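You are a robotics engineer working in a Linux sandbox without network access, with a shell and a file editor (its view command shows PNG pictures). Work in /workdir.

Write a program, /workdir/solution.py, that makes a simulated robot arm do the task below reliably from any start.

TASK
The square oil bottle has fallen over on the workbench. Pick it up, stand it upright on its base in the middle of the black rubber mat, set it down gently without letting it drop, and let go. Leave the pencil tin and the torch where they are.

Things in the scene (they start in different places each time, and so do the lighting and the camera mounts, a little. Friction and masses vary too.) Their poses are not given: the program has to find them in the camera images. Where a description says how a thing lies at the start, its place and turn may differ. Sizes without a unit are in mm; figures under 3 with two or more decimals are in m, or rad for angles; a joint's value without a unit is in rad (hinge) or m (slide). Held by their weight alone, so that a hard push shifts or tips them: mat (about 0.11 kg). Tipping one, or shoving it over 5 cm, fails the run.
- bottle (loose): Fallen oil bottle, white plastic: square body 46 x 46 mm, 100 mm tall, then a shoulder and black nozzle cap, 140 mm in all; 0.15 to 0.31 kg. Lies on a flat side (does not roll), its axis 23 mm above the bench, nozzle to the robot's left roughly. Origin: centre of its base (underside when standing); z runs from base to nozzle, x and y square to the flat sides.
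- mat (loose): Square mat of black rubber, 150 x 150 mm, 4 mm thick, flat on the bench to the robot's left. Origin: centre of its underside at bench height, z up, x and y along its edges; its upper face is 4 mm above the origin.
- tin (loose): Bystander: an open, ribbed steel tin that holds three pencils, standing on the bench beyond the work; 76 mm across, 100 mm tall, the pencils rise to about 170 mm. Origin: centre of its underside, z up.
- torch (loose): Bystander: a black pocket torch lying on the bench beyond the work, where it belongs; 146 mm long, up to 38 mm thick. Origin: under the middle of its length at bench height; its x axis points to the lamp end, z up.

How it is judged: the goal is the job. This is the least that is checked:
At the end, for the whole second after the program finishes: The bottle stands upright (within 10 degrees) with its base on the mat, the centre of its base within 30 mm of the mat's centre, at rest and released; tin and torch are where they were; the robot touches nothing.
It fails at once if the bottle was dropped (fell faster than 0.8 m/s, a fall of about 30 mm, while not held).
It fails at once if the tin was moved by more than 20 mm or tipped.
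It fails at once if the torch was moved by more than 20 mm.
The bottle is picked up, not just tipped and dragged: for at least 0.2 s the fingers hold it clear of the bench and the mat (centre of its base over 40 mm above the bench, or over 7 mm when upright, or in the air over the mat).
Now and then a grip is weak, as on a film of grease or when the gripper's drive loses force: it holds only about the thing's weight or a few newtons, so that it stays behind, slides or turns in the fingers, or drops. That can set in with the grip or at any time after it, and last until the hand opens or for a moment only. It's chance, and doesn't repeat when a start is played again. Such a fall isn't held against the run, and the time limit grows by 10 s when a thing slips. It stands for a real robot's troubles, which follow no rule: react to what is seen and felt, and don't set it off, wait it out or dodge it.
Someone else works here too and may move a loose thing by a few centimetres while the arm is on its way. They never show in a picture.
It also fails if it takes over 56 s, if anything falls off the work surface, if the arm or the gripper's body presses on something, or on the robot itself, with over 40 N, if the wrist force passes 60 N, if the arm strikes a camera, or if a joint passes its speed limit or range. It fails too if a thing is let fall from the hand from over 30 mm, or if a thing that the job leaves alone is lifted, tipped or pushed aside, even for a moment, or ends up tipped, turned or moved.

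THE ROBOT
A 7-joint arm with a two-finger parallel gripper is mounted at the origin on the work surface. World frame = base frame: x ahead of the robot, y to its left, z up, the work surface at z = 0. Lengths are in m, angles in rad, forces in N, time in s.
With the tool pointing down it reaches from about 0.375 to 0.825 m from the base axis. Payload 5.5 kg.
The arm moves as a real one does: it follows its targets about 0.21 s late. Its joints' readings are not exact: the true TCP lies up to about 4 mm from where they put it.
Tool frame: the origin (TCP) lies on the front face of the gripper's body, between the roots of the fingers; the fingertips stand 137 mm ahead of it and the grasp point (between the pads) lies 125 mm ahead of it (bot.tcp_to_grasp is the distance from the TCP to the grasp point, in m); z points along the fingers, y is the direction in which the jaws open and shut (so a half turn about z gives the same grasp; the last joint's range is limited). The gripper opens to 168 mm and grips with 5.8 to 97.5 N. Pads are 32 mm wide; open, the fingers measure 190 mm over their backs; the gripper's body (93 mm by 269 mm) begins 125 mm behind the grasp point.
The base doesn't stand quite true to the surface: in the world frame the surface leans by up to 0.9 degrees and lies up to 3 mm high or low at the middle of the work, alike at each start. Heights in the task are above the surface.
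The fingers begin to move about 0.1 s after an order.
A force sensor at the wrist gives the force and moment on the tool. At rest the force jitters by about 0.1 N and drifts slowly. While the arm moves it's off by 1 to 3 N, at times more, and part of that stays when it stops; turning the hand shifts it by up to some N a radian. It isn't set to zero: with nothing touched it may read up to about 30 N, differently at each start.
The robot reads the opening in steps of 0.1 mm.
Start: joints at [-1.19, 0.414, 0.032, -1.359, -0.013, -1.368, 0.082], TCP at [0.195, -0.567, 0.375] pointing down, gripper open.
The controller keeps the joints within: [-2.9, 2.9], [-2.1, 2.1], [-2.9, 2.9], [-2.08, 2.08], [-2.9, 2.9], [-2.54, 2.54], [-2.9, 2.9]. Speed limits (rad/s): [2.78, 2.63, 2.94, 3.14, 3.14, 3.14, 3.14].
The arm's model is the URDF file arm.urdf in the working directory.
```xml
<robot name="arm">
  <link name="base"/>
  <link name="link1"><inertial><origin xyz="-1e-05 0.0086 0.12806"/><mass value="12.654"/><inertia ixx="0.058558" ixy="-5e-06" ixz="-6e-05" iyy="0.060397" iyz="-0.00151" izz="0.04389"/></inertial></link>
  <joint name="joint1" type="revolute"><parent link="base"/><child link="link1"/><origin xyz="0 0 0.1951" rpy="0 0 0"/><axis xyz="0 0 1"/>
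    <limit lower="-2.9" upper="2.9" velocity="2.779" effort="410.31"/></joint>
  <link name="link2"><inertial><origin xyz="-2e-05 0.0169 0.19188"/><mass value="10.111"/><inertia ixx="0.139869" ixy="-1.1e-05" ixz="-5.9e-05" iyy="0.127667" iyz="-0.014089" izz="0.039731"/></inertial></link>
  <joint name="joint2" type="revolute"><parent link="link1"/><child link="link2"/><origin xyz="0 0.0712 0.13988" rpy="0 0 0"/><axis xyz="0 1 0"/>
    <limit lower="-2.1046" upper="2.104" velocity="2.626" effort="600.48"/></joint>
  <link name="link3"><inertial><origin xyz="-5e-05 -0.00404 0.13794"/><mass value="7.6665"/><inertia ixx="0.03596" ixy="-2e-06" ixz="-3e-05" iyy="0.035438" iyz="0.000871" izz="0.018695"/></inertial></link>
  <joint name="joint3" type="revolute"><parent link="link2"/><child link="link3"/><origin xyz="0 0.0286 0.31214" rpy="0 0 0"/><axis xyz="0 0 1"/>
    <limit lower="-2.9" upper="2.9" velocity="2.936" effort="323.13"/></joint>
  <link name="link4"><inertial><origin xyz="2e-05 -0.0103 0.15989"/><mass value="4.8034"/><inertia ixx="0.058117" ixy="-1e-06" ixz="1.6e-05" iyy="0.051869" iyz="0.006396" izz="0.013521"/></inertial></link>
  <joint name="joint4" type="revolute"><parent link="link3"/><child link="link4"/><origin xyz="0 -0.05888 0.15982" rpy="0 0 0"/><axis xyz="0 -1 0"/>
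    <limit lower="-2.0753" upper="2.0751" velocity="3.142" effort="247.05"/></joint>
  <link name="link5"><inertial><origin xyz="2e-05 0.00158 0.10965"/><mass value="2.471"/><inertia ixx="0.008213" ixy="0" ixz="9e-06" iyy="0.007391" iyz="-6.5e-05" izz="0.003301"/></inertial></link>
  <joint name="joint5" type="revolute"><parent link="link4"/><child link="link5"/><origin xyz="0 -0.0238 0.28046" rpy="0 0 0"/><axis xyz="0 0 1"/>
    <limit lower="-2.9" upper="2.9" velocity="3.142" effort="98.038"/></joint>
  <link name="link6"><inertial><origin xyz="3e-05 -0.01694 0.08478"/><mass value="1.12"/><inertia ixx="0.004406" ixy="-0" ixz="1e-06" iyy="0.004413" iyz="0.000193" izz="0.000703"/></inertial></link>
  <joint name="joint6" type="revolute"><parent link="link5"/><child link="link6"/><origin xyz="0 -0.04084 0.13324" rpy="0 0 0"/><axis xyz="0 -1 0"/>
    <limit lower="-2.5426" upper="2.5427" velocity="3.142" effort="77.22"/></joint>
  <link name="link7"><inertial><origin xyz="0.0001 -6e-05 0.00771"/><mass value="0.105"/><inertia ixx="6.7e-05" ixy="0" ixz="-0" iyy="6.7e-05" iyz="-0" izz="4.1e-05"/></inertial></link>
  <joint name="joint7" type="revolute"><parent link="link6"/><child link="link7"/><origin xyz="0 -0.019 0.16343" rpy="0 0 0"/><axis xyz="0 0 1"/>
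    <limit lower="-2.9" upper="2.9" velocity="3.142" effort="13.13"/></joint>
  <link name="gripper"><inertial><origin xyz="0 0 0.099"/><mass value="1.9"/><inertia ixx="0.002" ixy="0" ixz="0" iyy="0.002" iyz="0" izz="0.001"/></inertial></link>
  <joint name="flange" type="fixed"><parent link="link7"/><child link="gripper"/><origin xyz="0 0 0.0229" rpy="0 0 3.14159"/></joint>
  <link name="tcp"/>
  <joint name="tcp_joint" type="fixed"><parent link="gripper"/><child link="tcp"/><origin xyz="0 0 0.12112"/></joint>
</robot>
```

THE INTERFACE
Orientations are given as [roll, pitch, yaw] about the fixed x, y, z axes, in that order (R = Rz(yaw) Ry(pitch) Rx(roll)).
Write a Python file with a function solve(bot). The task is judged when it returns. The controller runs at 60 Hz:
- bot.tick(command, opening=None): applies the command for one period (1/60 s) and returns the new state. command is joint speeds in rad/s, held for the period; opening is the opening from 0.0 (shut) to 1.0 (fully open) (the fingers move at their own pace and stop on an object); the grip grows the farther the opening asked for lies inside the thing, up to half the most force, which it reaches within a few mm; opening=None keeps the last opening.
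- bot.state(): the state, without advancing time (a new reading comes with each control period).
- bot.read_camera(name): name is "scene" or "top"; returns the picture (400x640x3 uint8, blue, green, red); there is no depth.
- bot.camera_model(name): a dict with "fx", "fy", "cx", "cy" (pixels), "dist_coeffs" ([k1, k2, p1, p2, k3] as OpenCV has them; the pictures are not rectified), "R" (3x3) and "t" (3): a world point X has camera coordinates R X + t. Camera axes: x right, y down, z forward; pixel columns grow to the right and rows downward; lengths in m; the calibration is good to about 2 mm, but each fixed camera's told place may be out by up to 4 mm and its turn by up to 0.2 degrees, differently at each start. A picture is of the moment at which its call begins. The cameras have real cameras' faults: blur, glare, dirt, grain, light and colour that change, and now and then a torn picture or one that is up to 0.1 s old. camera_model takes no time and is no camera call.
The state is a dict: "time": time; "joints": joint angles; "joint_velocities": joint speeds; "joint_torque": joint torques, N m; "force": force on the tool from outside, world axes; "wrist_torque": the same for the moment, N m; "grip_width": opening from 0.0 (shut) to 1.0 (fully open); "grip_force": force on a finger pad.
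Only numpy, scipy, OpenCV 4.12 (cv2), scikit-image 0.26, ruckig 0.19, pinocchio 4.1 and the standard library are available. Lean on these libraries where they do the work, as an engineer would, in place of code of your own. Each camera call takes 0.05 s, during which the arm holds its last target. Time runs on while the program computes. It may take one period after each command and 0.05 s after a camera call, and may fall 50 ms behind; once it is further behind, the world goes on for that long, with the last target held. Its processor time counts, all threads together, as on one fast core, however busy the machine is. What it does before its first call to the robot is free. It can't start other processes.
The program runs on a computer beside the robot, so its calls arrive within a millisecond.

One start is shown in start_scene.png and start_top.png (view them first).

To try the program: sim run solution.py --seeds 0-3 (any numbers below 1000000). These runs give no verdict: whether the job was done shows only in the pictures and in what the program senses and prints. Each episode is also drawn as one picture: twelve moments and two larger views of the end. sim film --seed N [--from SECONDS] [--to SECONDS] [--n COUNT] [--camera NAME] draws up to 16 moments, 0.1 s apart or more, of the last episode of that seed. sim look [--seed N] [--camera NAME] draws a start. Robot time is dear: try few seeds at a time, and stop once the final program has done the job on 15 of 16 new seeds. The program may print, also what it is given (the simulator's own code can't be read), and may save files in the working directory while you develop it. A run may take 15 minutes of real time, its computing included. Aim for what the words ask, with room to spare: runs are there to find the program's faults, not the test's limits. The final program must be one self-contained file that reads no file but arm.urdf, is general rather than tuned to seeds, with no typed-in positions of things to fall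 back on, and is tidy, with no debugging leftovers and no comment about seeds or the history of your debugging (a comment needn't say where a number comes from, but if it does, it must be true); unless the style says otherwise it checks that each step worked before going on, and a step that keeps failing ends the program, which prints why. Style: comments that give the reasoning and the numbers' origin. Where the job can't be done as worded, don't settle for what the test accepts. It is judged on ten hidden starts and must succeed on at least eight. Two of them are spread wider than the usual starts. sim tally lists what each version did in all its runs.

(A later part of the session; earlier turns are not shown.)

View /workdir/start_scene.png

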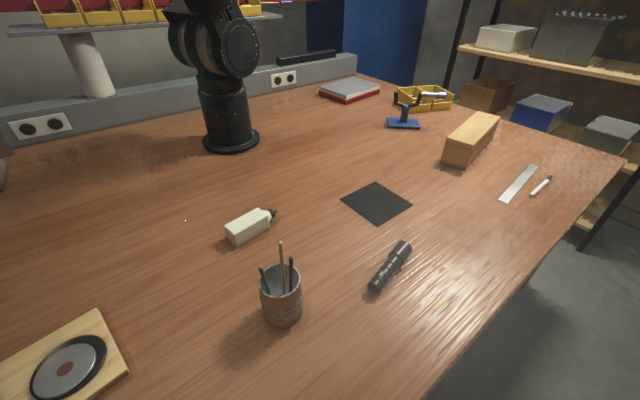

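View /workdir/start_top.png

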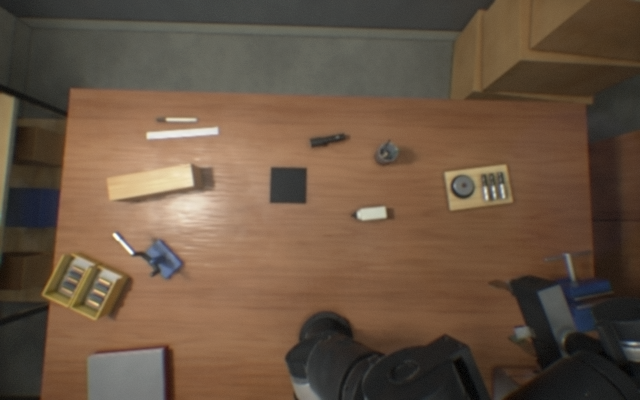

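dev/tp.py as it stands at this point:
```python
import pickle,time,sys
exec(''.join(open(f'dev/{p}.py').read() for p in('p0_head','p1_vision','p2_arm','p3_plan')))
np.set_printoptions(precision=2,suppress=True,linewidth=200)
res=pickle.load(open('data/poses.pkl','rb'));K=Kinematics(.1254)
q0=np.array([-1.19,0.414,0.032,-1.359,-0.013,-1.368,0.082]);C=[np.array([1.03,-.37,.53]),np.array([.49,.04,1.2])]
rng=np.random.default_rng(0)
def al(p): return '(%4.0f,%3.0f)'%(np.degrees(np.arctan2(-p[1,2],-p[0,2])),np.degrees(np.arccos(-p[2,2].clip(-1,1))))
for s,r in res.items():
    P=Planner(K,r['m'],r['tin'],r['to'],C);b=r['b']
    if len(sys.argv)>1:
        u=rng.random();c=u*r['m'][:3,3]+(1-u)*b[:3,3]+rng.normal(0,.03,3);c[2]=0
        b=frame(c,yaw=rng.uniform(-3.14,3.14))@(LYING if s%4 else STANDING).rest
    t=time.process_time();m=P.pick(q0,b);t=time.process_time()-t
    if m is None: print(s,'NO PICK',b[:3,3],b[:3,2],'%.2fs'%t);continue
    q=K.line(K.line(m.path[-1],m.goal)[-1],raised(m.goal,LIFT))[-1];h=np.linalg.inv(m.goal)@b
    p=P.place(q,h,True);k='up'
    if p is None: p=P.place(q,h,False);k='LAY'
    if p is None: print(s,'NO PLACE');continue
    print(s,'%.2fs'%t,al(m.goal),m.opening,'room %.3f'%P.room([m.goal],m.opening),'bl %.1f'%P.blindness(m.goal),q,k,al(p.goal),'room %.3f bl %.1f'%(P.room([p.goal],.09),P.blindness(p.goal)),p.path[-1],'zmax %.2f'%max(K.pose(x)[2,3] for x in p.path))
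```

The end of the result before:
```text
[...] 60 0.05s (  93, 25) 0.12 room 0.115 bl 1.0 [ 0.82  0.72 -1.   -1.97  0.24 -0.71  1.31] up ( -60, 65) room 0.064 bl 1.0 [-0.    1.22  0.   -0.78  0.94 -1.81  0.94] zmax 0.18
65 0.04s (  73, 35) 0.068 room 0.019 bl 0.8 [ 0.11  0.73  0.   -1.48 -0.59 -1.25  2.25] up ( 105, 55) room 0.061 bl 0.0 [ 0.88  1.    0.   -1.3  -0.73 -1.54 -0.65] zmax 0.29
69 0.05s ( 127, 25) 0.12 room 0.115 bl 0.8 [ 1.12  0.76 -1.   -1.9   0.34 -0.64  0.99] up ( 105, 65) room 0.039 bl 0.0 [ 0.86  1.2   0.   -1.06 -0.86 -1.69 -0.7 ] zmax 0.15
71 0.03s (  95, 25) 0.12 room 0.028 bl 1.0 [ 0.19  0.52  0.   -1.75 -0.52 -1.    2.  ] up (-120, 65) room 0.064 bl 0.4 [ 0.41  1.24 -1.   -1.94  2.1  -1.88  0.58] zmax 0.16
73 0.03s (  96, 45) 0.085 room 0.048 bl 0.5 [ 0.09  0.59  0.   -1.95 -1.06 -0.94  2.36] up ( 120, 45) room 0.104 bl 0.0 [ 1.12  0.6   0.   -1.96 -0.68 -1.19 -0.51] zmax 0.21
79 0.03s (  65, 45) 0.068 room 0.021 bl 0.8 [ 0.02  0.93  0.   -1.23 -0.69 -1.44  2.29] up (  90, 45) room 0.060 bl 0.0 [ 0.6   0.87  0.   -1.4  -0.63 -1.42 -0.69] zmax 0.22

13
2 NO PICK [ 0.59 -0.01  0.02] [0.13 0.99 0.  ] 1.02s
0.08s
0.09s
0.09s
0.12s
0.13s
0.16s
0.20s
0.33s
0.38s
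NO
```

```bash
cd /workdir; cat > dev/dbg.py <<'E'
import pickle,time,sys
exec(open('dev/tp.py').read().split('for s,r in res')[0])
for s,b in((27,None),(2,frame((.597,.045,0),yaw=1.44)@LYING.rest)):
  r=res[s];P=Planner(K,r['m'],r['tin'],r['to'],C);b=r['b'] if b is None else b
  print(s,r['tin'][:3,3])
  for g,o in P.grasps(b,.008):
    for f in(0,np.pi):
      p=g@frame(yaw=f);j=K.reach([backed_off(p),p,raised(p,LIFT)]);h=np.linalg.inv(p)@b
      print(al(p),o,'%.3f'%P.room([p,backed_off(p),raised(p,LIFT)],o),j and (j[0],P.place(j[1],h,True) is not None,P.place(j[1],h,False) is not None,P.travel(q0,j[0],o,bottle=b) is not None))
E
OMP_NUM_THREADS=1 python dev/dbg.py
```

```text
27 [ 0.75 -0.19  0.  ]
(-114, 25) 0.12 0.063 (array([-0.68,  0.74,  0.  , -1.17,  0.43, -1.38, -1.95]), False, False, True)
(-114, 25) 0.12 0.063 (array([-0.68,  0.74,  0.  , -1.17,  0.43, -1.38,  1.19]), False, False, True)
(-114, 10) 0.12 0.039 (array([-0.48,  0.64,  0.  , -1.26,  0.18, -1.25, -1.7 ]), False, False, True)
(-114, 10) 0.12 0.039 (array([-0.48,  0.64,  0.  , -1.26,  0.18, -1.25,  1.44]), False, False, True)
(-114, 40) 0.12 0.057 (array([-0.84,  0.91,  0.  , -1.02,  0.62, -1.56, -2.12]), False, False, True)
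(-114, 40) 0.12 0.057 (array([-0.84,  0.91,  0.  , -1.02,  0.62, -1.56,  1.02]), False, False, True)
(-114, 25) 0.085 0.067 (array([-0.68,  0.74,  0.  , -1.17,  0.43, -1.38, -1.95]), False, False, True)
(-114, 25) 0.085 0.067 (array([-0.68,  0.74,  0.  , -1.17,  0.43, -1.38,  1.19]), False, False, True)
(-114, 10) 0.085 0.039 (array([-0.48,  0.64,  0.  , -1.26,  0.18, -1.25, -1.7 ]), False, False, True)
(-114, 10) 0.085 0.039 (array([-0.48,  0.64,  0.  , -1.26,  0.18, -1.25,  1.44]), False, False, True)
(-114, 25) 0.068 0.070 (array([-0.68,  0.74,  0.  , -1.17,  0.43, -1.38, -1.95]), False, False, True)
(-114, 25) 0.068 0.070 (array([-0.68,  0.74,  0.  , -1.17,  0.43, -1.38,  1.19]), False, False, True)
(-114, 40) 0.085 0.057 (array([-0.84,  0.91,  0.  , -1.02,  0.62, -1.56, -2.12]), False, False, True)
(-114, 40) 0.085 0.057 (array([-0.84,  0.91,  0.  , -1.02,  0.62, -1.56,  1.02]), False, False, True)
(-114, 10) 0.068 0.039 (array([-0.48,  0.64,  0.  , -1.26,  0.18, -1.25, -1.7 ]), False, False, True)
(-114, 10) 0.068 0.039 (array([-0.48,  0.64,  0.  , -1.26,  0.18, -1.25,  1.44]), False, False, True)
(-114, 40) 0.068 0.057 (array([-0.84,  0.91,  0.  , -1.02,  0.62, -1.56, -2.12]), False, False, True)
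(-114, 40) 0.068 0.057 (array([-0.84,  0.91,  0.  , -1.02,  0.62, -1.56,  1.02]), False, False, True)
2 [0.78 0.08 0.  ]
( -97, 40) 0.12 0.051 (array([-0.45,  0.68,  0.  , -1.46,  0.68, -1.32, -2.17]), False, False, True)
( -97, 40) 0.12 0.051 (array([-0.45,  0.68,  0.  , -1.46,  0.68, -1.32,  0.97]), False, False, True)
( -97, 40) 0.085 0.051 (array([-0.45,  0.68,  0.  , -1.46,  0.68, -1.32, -2.17]), False, False, True)
( -97, 40) 0.085 0.051 (array([-0.45,  0.68,  0.  , -1.46,  0.68, -1.32,  0.97]), False, False, True)
( -97, 40) 0.068 0.051 (array([-0.45,  0.68,  0.  , -1.46,  0.68, -1.32, -2.17]), False, False, True)
( -97, 40) 0.068 0.051 (array([-0.45,  0.68,  0.  , -1.46,  0.68, -1.32,  0.97]), False, False, True)
( -97, 25) 0.12 0.018 (array([-0.24,  0.53,  0.  , -1.52,  0.47, -1.18, -1.89]), False, False, True)
( -97, 25) 0.12 0.018 (array([-0.24,  0.53,  0.  , -1.52,  0.47, -1.18,  1.26]), False, False, True)
( -97, 25) 0.085 0.018 (array([-0.24,  0.53,  0.  , -1.52,  0.47, -1.18, -1.89]), False, False, True)
( -97, 25) 0.085 0.018 (array([-0.24,  0.53,  0.  , -1.52,  0.47, -1.18,  1.26]), False, False, True)
( -97, 25) 0.068 0.018 (array([-0.24,  0.53,  0.  , -1.52,  0.47, -1.18, -1.89]), False, False, True)
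( -97, 25) 0.068 0.018 (array([-0.24,  0.53,  0.  , -1.52,  0.47, -1.18,  1.26]), False, False, True)
```

```bash
cd /workdir; cat > dev/dbg.py <<'E'
import pickle,time,sys
exec(open('dev/tp.py').read().split('for s,r in res')[0])
for s,b in((27,None),(2,frame((.597,.045,0),yaw=1.44)@LYING.rest)):
  r=res[s];P=Planner(K,r['m'],r['tin'],r['to'],C);b=r['b'] if b is None else b
  g,o=P.grasps(b,.008)[0]
  p=g;j=K.reach([backed_off(p),p,raised(p,LIFT)]);h=np.linalg.inv(p)@b
  for sd in P.set_downs(h,False):
    jj=K.reach([raised(sd,HOVER),sd,backed_off(sd)])
    G=P.grasps(sd@h,.03)
    print(al(sd),jj and jj[0],P.handy(sd@h),G and al(G[0][0]),jj and P.travel(j[1],jj[0],.046,held=h) is not None)
E
OMP_NUM_THREADS=1 python dev/dbg.py
```

```text
( 105, 25) [ 0.67  0.9   0.   -1.16 -0.41 -1.29  2.14] True ( -75, 45) False
(  90, 25) [ 0.64  1.    0.   -0.95 -0.35 -1.47  2.3 ] True ( -90, 45) False
(  75, 25) [ 0.6   1.1   0.   -0.73 -0.28 -1.65  2.46] True (-105, 45) False
(  60, 25) None True (-120, 45) None
( 120, 25) [ 0.69  0.8   0.   -1.35 -0.48 -1.11  1.98] True ( -60, 45) False
(  45, 25) None True (-135, 45) None
( 135, 25) [ 0.69  0.71  0.   -1.53 -0.55 -0.93  1.82] False ( -45, 45) False
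(  30, 25) None False (-150, 45) None
( 150, 25) [ 0.67  0.63  0.   -1.69 -0.61 -0.75  1.63] False ( -30, 45) False
( 165, 25) [ 0.62  0.57  0.   -1.81 -0.65 -0.57  1.4 ] False ( -15, 45) False
(  15, 25) None False (-165, 45) None
( 180, 25) [ 0.56  0.52  0.   -1.89 -0.59 -0.42  1.06] False (   0, 45) False
(-165, 25) [ 0.49  0.5   0.   -1.89 -0.3  -0.34  0.49] False (  15, 45) False
( -45, 25) [ 0.21  1.01  0.   -0.83  0.36 -1.56 -2.2 ] True ( 135, 45) False
( -60, 25) [ 0.18  0.91  0.   -1.02  0.42 -1.39 -2.02] True ( 120, 45) False
( -30, 25) None True ( 150, 45) None
( -75, 25) [ 0.17  0.81  0.   -1.2   0.47 -1.21 -1.85] True ( 105, 45) False
(-150, 25) [ 0.41  0.5   0.   -1.83  0.13 -0.38 -0.23] False (  30, 45) False
( -15, 25) None False ( 165, 45) None
(  -0, 25) None False (-180, 45) None
( -90, 25) [ 0.17  0.72  0.   -1.37  0.51 -1.03 -1.66] False (  90, 45) False
(-135, 25) [ 0.31  0.53  0.   -1.74  0.4  -0.51 -0.79] False (  45, 45) False
(-105, 25) [ 0.19  0.64  0.   -1.51  0.53 -0.86 -1.44] False (  75, 45) False
(-120, 25) [ 0.24  0.58  0.   -1.64  0.51 -0.68 -1.17] False (  60, 45) False
( 105, 40) [ 0.73  0.9   0.   -1.35 -0.63 -1.32  2.34] False ( 105, 10) True
( 120, 40) [ 0.76  0.78  0.   -1.61 -0.78 -1.1   2.3 ] False ( -60, 10) True
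(  90, 40) [ 0.69  1.03  0.   -1.07 -0.52 -1.54  2.41] False (  90, 25) True
( 135, 40) [ 0.76  0.67  0.   -1.85 -0.98 -0.89  2.29] False ( -45, 10) False
(  75, 40) None False (  75, 40) None
( 150, 40) [ 1.11  0.75 -0.5  -1.95 -0.88 -0.44  2.09] False ( -30, 10) False
( 165, 40) None False ( -15, 10) None
( 180, 40) None False ( 180, 10) None
(-165, 40) None False (-165, 10) None
(-150, 40) None False (-150, 40) None
(  60, 40) None True (-120, 62) None
(-135, 40) [ 0.35  0.62 -0.5  -1.9   1.5  -0.75 -2.01] False (-135, 40) True
```

```bash
cd /workdir; cat > dev/p3_plan.py <<'E'
# ---------------------------------------------------------------- planning

# About 6 mm of camera error and 4 mm of arm error, and as much again to spare.
CLEARANCE = 0.02
TIGHT_CLEARANCE = 0.008  # only when nothing else is left
# Beside the searched part of the bench stands clutter, about this tall in the pictures.
CLUTTER_Y, CLUTTER_TOP = 0.53, 0.11
GRIP_ALONG = 0.06   # from the base: just above the body's middle, so a loose bottle hangs base down
# Leaning 45 degrees, a fingertip's corner is 20 mm below the grasp point. This
# height leaves it 12 mm over the bench, whose lean and the arm's error take up to 10.
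GRIP_HEIGHT = 0.032
BACK_OFF = 0.11     # along the fingers, to where they are clear of the bottle
LIFT = 0.08         # enough for the bottle, 70 mm from grasp to corner, to turn freely
HOVER = 0.025       # of the bottle over the mat: more than all height errors together
MAX_LEAN = np.radians(70)  # beyond this the wrist comes down among the things on the bench
RELEASE_OPENING = 0.09
MID_REACH = 0.56    # halfway to the arm's limits, drawn in a little from the bystanders

# The pencils lean out over the rim, which way is not known.
TIN_SPACE = rings((0.038, 0.01), (0.038, 0.04), (0.038, 0.07), (0.04, 0.1), (0.05, 0.135),
                  (0.058, 0.17), (0.03, 0.172))
TORCH_SPACE = rings(*((0.02, z) for z in np.linspace(-0.08, 0.08, 7)))[::2]
BOTTLE_SPACE = rings(*((0.028, z) for z in (0, 0.033, 0.066, 0.1)), (0.01, 0.14))[::2]
COLUMN_SPACE = rings(*((0.14, z) for z in np.arange(0, 0.45, 0.08)))
BOTTLE_HULL = np.vstack([vertices for _, vertices in BOTTLE_PARTS])
HAND_EDGES = np.vstack([box((*low[:2], z), (*high[:2], z))[::2]
                        for low, high in hand_boxes(0)[2:] for z in np.linspace(low[2], high[2], 6)])


def raised(pose, height):
    return frame((0, 0, height)) @ pose


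def backed_off(pose):
    return pose @ frame((0, 0, -BACK_OFF))


def hand_pose(position, heading, lean):
    """The hand with level jaws, leaning from the vertical towards a heading."""
    return frame(position, np.pi, lean, heading)


def difference(a, b):
    """Distance and angle between two poses."""
    return np.linalg.norm(a[:3, 3] - b[:3, 3]), np.linalg.norm(pin.log3(a[:3, :3].T @ b[:3, :3]))


def is_standing(bottle):
    return bottle[2, 2] > 0.9


def gap(poses, boxes, points):
    """The least distance from any point to boxes carried at any of the poses."""
    poses = np.asarray(poses)
    local = (points - poses[:, None, :3, 3]) @ poses[:, :3, :3]
    return min(np.sqrt(np.square(local - local.clip(low, high)).sum(axis=-1).min()) for low, high in boxes)


def lowest(poses, points):
    poses = np.asarray(poses)
    return (poses[:, 2, :3] @ points.T + poses[:, 2, 3:]).min()


@dataclass
class Move:
    goal: np.ndarray    # the hand's pose at the grasp or the set-down
    path: np.ndarray    # joints from where the arm is to where the straight last stretch begins
    opening: float
    cost: float = 0.0


class Planner:
    """Chooses grasps, set-downs and paths that the arm reaches and that keep off the bystanders."""

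    def __init__(self, kinematics, mat, tin, torch, cameras):
        self.kinematics, self.mat, self.cameras = kinematics, mat, cameras
        self.obstacles = np.vstack([transform(tin, TIN_SPACE), transform(torch, TORCH_SPACE), COLUMN_SPACE])

    def room(self, poses, opening, held=None):
        """The least distance of hand and bottle from the obstacles, and of the hand's body from the bench."""
        poses = np.asarray(poses)
        y, z = (poses[:, axis, :3] @ HAND_EDGES.T + poses[:, axis, 3:] for axis in (1, 2))
        room = min(gap(poses, hand_boxes(opening), self.obstacles), z.min() - 0.01,
                   np.maximum(CLUTTER_Y - np.abs(y), z - CLUTTER_TOP).min())
        if held is not None:
            bounds = BOTTLE_HULL.min(axis=0), BOTTLE_HULL.max(axis=0)
            room = min(room, gap(poses @ held, [bounds], self.obstacles))
        return room

    def grasp_room(self, pose, opening):
        return self.room([pose, backed_off(pose), raised(pose, LIFT)], opening)

    def blindness(self, pose):
        """How many cameras the hand's body keeps from seeing the grasp point."""
        rays = [np.linspace(pose[:3, 3], camera, 40)[:25] for camera in self.cameras]
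        return sum(1 - min(1, gap([pose], hand_boxes(0)[2:], ray) / 0.05) for ray in rays)

    def above(self, q, height):
        """Joints with the hand higher, and drawn in or out if the reach asks for it."""
        pose = self.kinematics.pose(q)
        outward = pose[:2, 3] / np.linalg.norm(pose[:2, 3])
        tries = (self.kinematics.solve(frame((*(shift * outward), height)) @ pose, q)
                 for shift in (0, -0.06, 0.06, -0.12))
        return next((joints for joints in tries if joints is not None), q)

    def travel(self, q, end, opening, held=None, bottle=None):
        """A free path between postures: straight in the joints, or else arched upwards. None if there is none."""
        boxes = hand_boxes(opening)
        hanging = np.vstack([box(*b) for b in boxes] + ([] if held is None else [transform(held, BOTTLE_HULL)]))

        def margins(path):
            poses = [self.kinematics.pose(joints) for joints in path]
            return np.array([self.room(poses, opening, held), lowest(poses, hanging),
                             1 if bottle is None else gap(poses, boxes, transform(bottle, BOTTLE_SPACE))])

        # On the way the arm keeps a double clearance, unless an end of the path has less.
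        wanted = np.minimum(2 * CLEARANCE, 0.75 * margins([q, end]))
        for arch in (0, 0.06, 0.12, 0.2, 0.28):
            a, b = self.above(q, arch), self.above(end, arch)
            # Doubled control points make the curve rise steeply before it goes across.
            path = BPoly(np.array([q, a, a, b, b, end])[:, None], [0, 1])(np.linspace(0, 1, 40))
            if np.all(margins(path) >= wanted):
                return path
        return None

    def grasps(self, bottle):
        """(cost, room, pose, opening) of the ways to take the bottle by two flat sides, the best first."""
        point = transform(bottle, (0, 0, GRIP_ALONG))
        if is_standing(bottle):
            headings, leans = np.arctan2(bottle[1, 0], bottle[0, 0]) + np.arange(4) * np.pi / 2, (45, 30, 15)
        else:
            headings, leans = [np.arctan2(bottle[1, 2], bottle[0, 2])], (62, 55, 45, 35, 25, 10, -10, -25, -40)
            point[2] = GRIP_HEIGHT + MAT_TOP * (np.linalg.norm(point[:2] - self.mat[:2, 3]) < 0.12)
        options = []
        # Wide jaws forgive more error; narrow ones fit between the bottle and a bystander.
        for heading, lean, opening in product(headings, np.radians(leans), (0.12, 0.085, 0.068)):
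            pose = hand_pose(point, heading, lean)
            room = self.grasp_room(pose, opening)
            cost = abs(lean - np.pi / 4) - 5 * opening - 20 * min(room, 0.045) + 0.2 * self.blindness(pose)
            options.append((cost, room, pose, opening))
        return sorted(options, key=lambda option: option[0])

    def resting_places(self):
        """Places at mid-reach, off the mat, where a bottle can be laid down for a better grasp."""
        places = (MID_REACH * np.array([np.cos(a), np.sin(a)]) for a in np.arange(-0.5, 0.6, 0.25))
        return [place for place in places if np.linalg.norm(place - self.mat[:2, 3]) > 0.2]

    def handy(self, bottle):
        """Whether a bottle lying so could be taken with ease, the hand leaning 45 degrees."""
        point = (*transform(bottle, (0, 0, GRIP_ALONG))[:2], GRIP_HEIGHT)
        pose = hand_pose(point, np.arctan2(bottle[1, 2], bottle[0, 2]), np.pi / 4)
        return self.grasp_room(pose, 0.12) > 2 * CLEARANCE and self.kinematics.reach([backed_off(pose), pose])

    def set_downs(self, now, held, upright):
        """(cost, pose) of the ways to stand the held bottle on the mat, or lay it on the bench; the best first."""
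        lean = np.arctan2(-held[0, 2], -held[2, 2])  # at which the bottle's axis points up
        if upright:
            leans, places, centre, floor = [lean], [self.mat[:2, 3]], (0, 0, 0), MAT_TOP
        else:
            leans = wrap(lean + np.array([0.5, -0.5]) * np.pi)
            places, centre, floor = self.resting_places(), (0, 0, GRIP_ALONG), 0.0
        options = []
        for lean, place, heading in product(leans, places, np.radians(np.arange(0, 360, 15))):
            pose = hand_pose((0, 0, 0), heading, lean)
            pose[:3, 3] = (*(place - transform(pose @ held, centre)[:2]), floor - lowest([pose @ held], BOTTLE_HULL))
            if abs(lean) > MAX_LEAN or lowest([pose], box(*hand_boxes(0)[0])) < floor:
                continue
            room = min(self.room([pose, backed_off(pose)], RELEASE_OPENING),
                       self.room([pose, raised(pose, HOVER)], 2 * HALF_WIDTH, held))
            if room >= CLEARANCE:
                # A hand that leans across the arm's reach keeps elbow and wrist in mid-range.
                lengthwise = abs(pose[:2, 2] @ place) / np.linalg.norm(place)
                distance, angle = difference(pose, now)
                arrived = distance < 0.1 and angle < 0.13  # Having got there, it does not change its mind.
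                options.append((self.blindness(pose) + lengthwise + distance - 20 * min(room, 0.06) - arrived, pose))
        return sorted(options, key=lambda option: option[0])

    def place(self, q, held, upright):
        """The move that stands the held bottle on the mat, or lays it down so that it can be stood up next."""
        blocked = 0
        for cost, pose in self.set_downs(self.kinematics.pose(q), held, upright):
            joints = self.kinematics.reach([raised(pose, HOVER), pose, backed_off(pose)])
            if joints and (upright or self.handy(pose @ held)):
                path = self.travel(q, joints[0], 2 * HALF_WIDTH, held=held)
                if path is not None:
                    return Move(pose, path, RELEASE_OPENING, cost)
                blocked += 1
                if blocked == 5:  # The clock runs while planning, and the rest will be no better.
                    break
        return None

    def pick(self, q, bottle):
        """The move to a grasp that lets the bottle be stood up, or failing that, be laid down more handily."""
        now = self.kinematics.pose(q)
        grasps = self.grasps(bottle)
        for clearance, upright in product((CLEARANCE, TIGHT_CLEARANCE), (True, False)):
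            for _, room, grasp, opening in grasps:
                moves = []
                # A half turn about the fingers gives the same grasp, but not the same travel left to joint 7.
                for pose in (grasp, grasp @ frame(yaw=np.pi)) if room >= clearance else ():
                    joints = self.kinematics.reach([backed_off(pose), pose, raised(pose, LIFT)])
                    sequel = joints and self.place(joints[1], np.linalg.inv(pose) @ bottle, upright)
                    path = self.travel(q, joints[0], opening, bottle=bottle) if sequel else None
                    if path is not None:
                        moves.append(Move(pose, path, opening, sequel.cost + 0.1 * difference(pose, now)[1]))
                if moves:
                    return min(moves, key=lambda move: move.cost)
        return None


E
export OMP_NUM_THREADS=1; python dev/tp.py >/tmp/a; cat /tmp/a | grep -v "45) 0.12 room 0.0[5-9].*bl 0.0 \["; echo; python dev/tp.py r >/tmp/b; grep -c LAY /tmp/b; grep NO /tmp/b; awk '{print $2}' /tmp/b | sort | tail -4
```

```text
4 0.03s (  86, 45) 0.12 room 0.046 bl 0.0 [ 0.47  0.84  0.   -1.42 -0.66 -1.41  2.4 ] up ( 105, 45) room 0.104 bl 0.0 [ 0.95  0.75  0.   -1.66 -0.59 -1.35 -0.56] zmax 0.11
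5 0.03s (  90, 45) 0.12 room 0.031 bl 0.2 [ 0.35  0.64  0.   -1.82 -0.81 -1.16  2.44] up ( 120, 45) room 0.073 bl 0.0 [ 1.19  0.65  0.   -1.87 -0.63 -1.25 -0.5 ] zmax 0.11
9 0.05s ( 142, 25) 0.12 room 0.037 bl 1.0 [ 0.93  0.81 -1.   -1.78  0.6  -0.61  0.41] up (-105, 65) room 0.041 bl 1.0 [-0.1   0.8   0.   -1.85  1.5  -1.11  0.55] zmax 0.21
11 0.05s (  64, 55) 0.085 room 0.024 bl 0.0 [ 0.19  1.07  0.   -1.11 -0.71 -1.65  2.42] up ( 120, 35) room 0.103 bl 0.0 [ 0.92  0.61  0.   -1.79 -0.63 -1.1  -0.78] zmax 0.11
14 0.07s ( 126, 25) 0.12 room 0.115 bl 0.8 [ 1.08  0.73 -1.   -1.94  0.33 -0.61  0.95] up (-105, 65) room 0.064 bl 1.0 [-0.31  0.78  0.   -1.92  1.33 -1.2   0.48] zmax 0.21
16 0.04s (  84, 45) 0.068 room 0.038 bl 0.3 [ 0.23  0.79  0.   -1.53 -0.78 -1.26  2.33] up (  90, 45) room 0.109 bl 0.0 [ 0.66  0.8   0.   -1.57 -0.61 -1.37 -0.6 ] zmax 0.11
20 0.03s (  76, 25) 0.12 room 0.029 bl 1.1 [ 0.19  0.48  0.   -1.8  -0.45 -1.1   2.25] up ( 105, 65) room 0.039 bl 0.0 [ 0.9   1.12  0.   -1.26 -0.82 -1.64 -0.59] zmax 0.16
21 0.04s (  68, 25) 0.12 room 0.036 bl 1.2 [ 0.23  0.58  0.   -1.62 -0.38 -1.22  2.36] up ( 105, 65) room 0.039 bl 0.0 [ 1.1   1.02  0.   -1.49 -0.66 -1.63 -0.41] zmax 0.15
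27 0.09s (-114, 25) 0.12 room 0.069 bl 0.7 [-0.62  0.73  0.   -1.23  0.44 -1.3   1.22] LAY (-105, 25) room 0.098 bl 0.7 [-0.73  0.68  0.   -1.48  0.42 -1.21  0.91] zmax 0.11
30 0.06s ( 109, 25) 0.12 room 0.106 bl 1.0 [ 0.66  0.8  -1.   -1.83  0.43 -0.64  0.81] up ( 105, 65) room 0.039 bl 0.0 [ 0.91  1.07  0.   -1.38 -0.8  -1.6  -0.53] zmax 0.14
33 0.04s (  64, 45) 0.12 room 0.043 bl 0.1 [ 0.22  0.96  0.   -1.16 -0.59 -1.58  2.41] up ( 105, 45) room 0.109 bl 0.0 [ 0.85  0.7   0.   -1.77 -0.67 -1.25 -0.58] zmax 0.11
39 0.05s (  66, 35) 0.12 room 0.035 bl 0.9 [ 0.14  0.79  0.   -1.37 -0.52 -1.38  2.34] up ( -90, 55) room 0.082 bl 1.0 [-0.09  0.72  0.   -1.72  1.09 -1.17  0.77] zmax 0.17
41 0.14s ( 126, 10) 0.12 room 0.137 bl 1.0 [ 0.51  0.36 -0.5  -1.95  0.03 -0.78  0.97] LAY (  90, 10) room 0.120 bl 1.0 [ 0.21  0.53  0.   -1.74 -0.22 -0.91  1.91] zmax 0.11
42 0.07s ( 124, 35) 0.12 room 0.076 bl 0.7 [ 0.87  0.9  -1.   -1.87  0.39 -0.43  0.85] up (-120, 55) room 0.087 bl 0.8 [ 0.67  1.07 -1.   -1.89  2.03 -1.49  0.82] zmax 0.22
43 0.05s ( 138, 25) 0.12 room 0.083 bl 1.0 [ 0.39  0.52 -0.5  -1.88 -0.1  -0.47  0.8 ] up ( 105, 65) room 0.063 bl 0.0 [ 0.69  1.09  0.   -1.34 -0.98 -1.49 -0.64] zmax 0.14
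44 0.06s ( 102, 25) 0.12 room 0.115 bl 1.0 [ 0.68  0.76 -1.   -1.9   0.35 -0.64  0.98] up ( 105, 65) room 0.039 bl 0.0 [ 0.87  1.18  0.   -1.13 -0.84 -1.67 -0.66] zmax 0.15
47 0.04s (  62, 55) 0.12 room 0.044 bl 0.0 [ 0.2   1.    0.   -1.26 -0.68 -1.62  2.5 ] up ( 120, 35) room 0.088 bl 0.0 [ 0.95  0.63  0.   -1.74 -0.62 -1.13 -0.78] zmax 0.11
48 0.06s ( 108, 25) 0.12 room 0.115 bl 1.0 [ 0.9   0.75 -1.   -1.92  0.31 -0.67  1.1 ] up ( 105, 65) room 0.039 bl 0.0 [ 0.81  1.17  0.   -1.15 -0.89 -1.63 -0.68] zmax 0.16
50 0.14s ( 124, 10) 0.12 room 0.137 bl 1.0 [ 0.41  0.39 -0.5  -1.91  0.06 -0.78  0.88] LAY (-135, 10) room 0.084 bl 0.9 [-0.56  0.5   0.   -1.74  0.22 -0.88 -1.48] zmax 0.11
51 0.11s (-131, 40) 0.085 room 0.043 bl 0.0 [-0.78  0.59  0.   -1.63  0.79 -1.12  1.08] LAY (  90, 40) room 0.026 bl 0.7 [ 0.45  0.77 -0.5  -1.96 -0.63 -0.63 -0.96] zmax 0.17
54 0.04s (  66, 45) 0.12 room 0.049 bl 0.5 [ 0.15  0.8   0.   -1.49 -0.65 -1.39  2.45] up ( 120, 45) room 0.073 bl 0.0 [ 1.09  0.68  0.   -1.81 -0.68 -1.23 -0.57] zmax 0.11
55 0.04s (  43, 35) 0.085 room 0.041 bl 1.5 [ 0.05  0.84  0.   -1.25 -0.38 -1.55  2.54] up ( 120, 55) room 0.037 bl 0.0 [ 1.1   0.88  0.   -1.6  -0.77 -1.4  -0.55] zmax 0.21
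60 0.06s (  93, 25) 0.12 room 0.115 bl 1.0 [ 0.82  0.72 -1.   -1.97  0.24 -0.71  1.31] up ( -60, 65) room 0.064 bl 1.0 [-0.    1.23  0.   -0.78  0.94 -1.8   0.93] zmax 0.18
65 0.04s (  73, 35) 0.068 room 0.019 bl 0.8 [ 0.11  0.73  0.   -1.48 -0.59 -1.25  2.25] up ( 105, 55) room 0.061 bl 0.0 [ 0.88  1.01  0.   -1.3  -0.73 -1.54 -0.65] zmax 0.29
69 0.06s ( 127, 25) 0.12 room 0.115 bl 0.8 [ 1.12  0.76 -1.   -1.9   0.34 -0.64  0.99] up ( 105, 65) room 0.039 bl 0.0 [ 0.86  1.21  0.   -1.06 -0.86 -1.69 -0.69] zmax 0.15
71 0.05s (  95, 25) 0.12 room 0.028 bl 1.0 [ 0.19  0.52  0.   -1.75 -0.52 -1.    2.  ] up (-120, 65) room 0.064 bl 0.4 [ 0.41  1.26 -1.   -1.94  2.11 -1.89  0.58] zmax 0.16
73 0.04s (  96, 45) 0.085 room 0.049 bl 0.5 [ 0.09  0.59  0.   -1.95 -1.06 -0.94  2.36] up ( 120, 45) room 0.104 bl 0.0 [ 1.12  0.61  0.   -1.96 -0.68 -1.18 -0.51] zmax 0.21
79 0.04s (  65, 45) 0.068 room 0.021 bl 0.8 [ 0.02  0.93  0.   -1.23 -0.69 -1.44  2.29] up (  90, 45) room 0.060 bl 0.0 [ 0.6   0.88  0.   -1.4  -0.63 -1.42 -0.69] zmax 0.21

11
0.12s
0.12s
0.14s
0.16s
```

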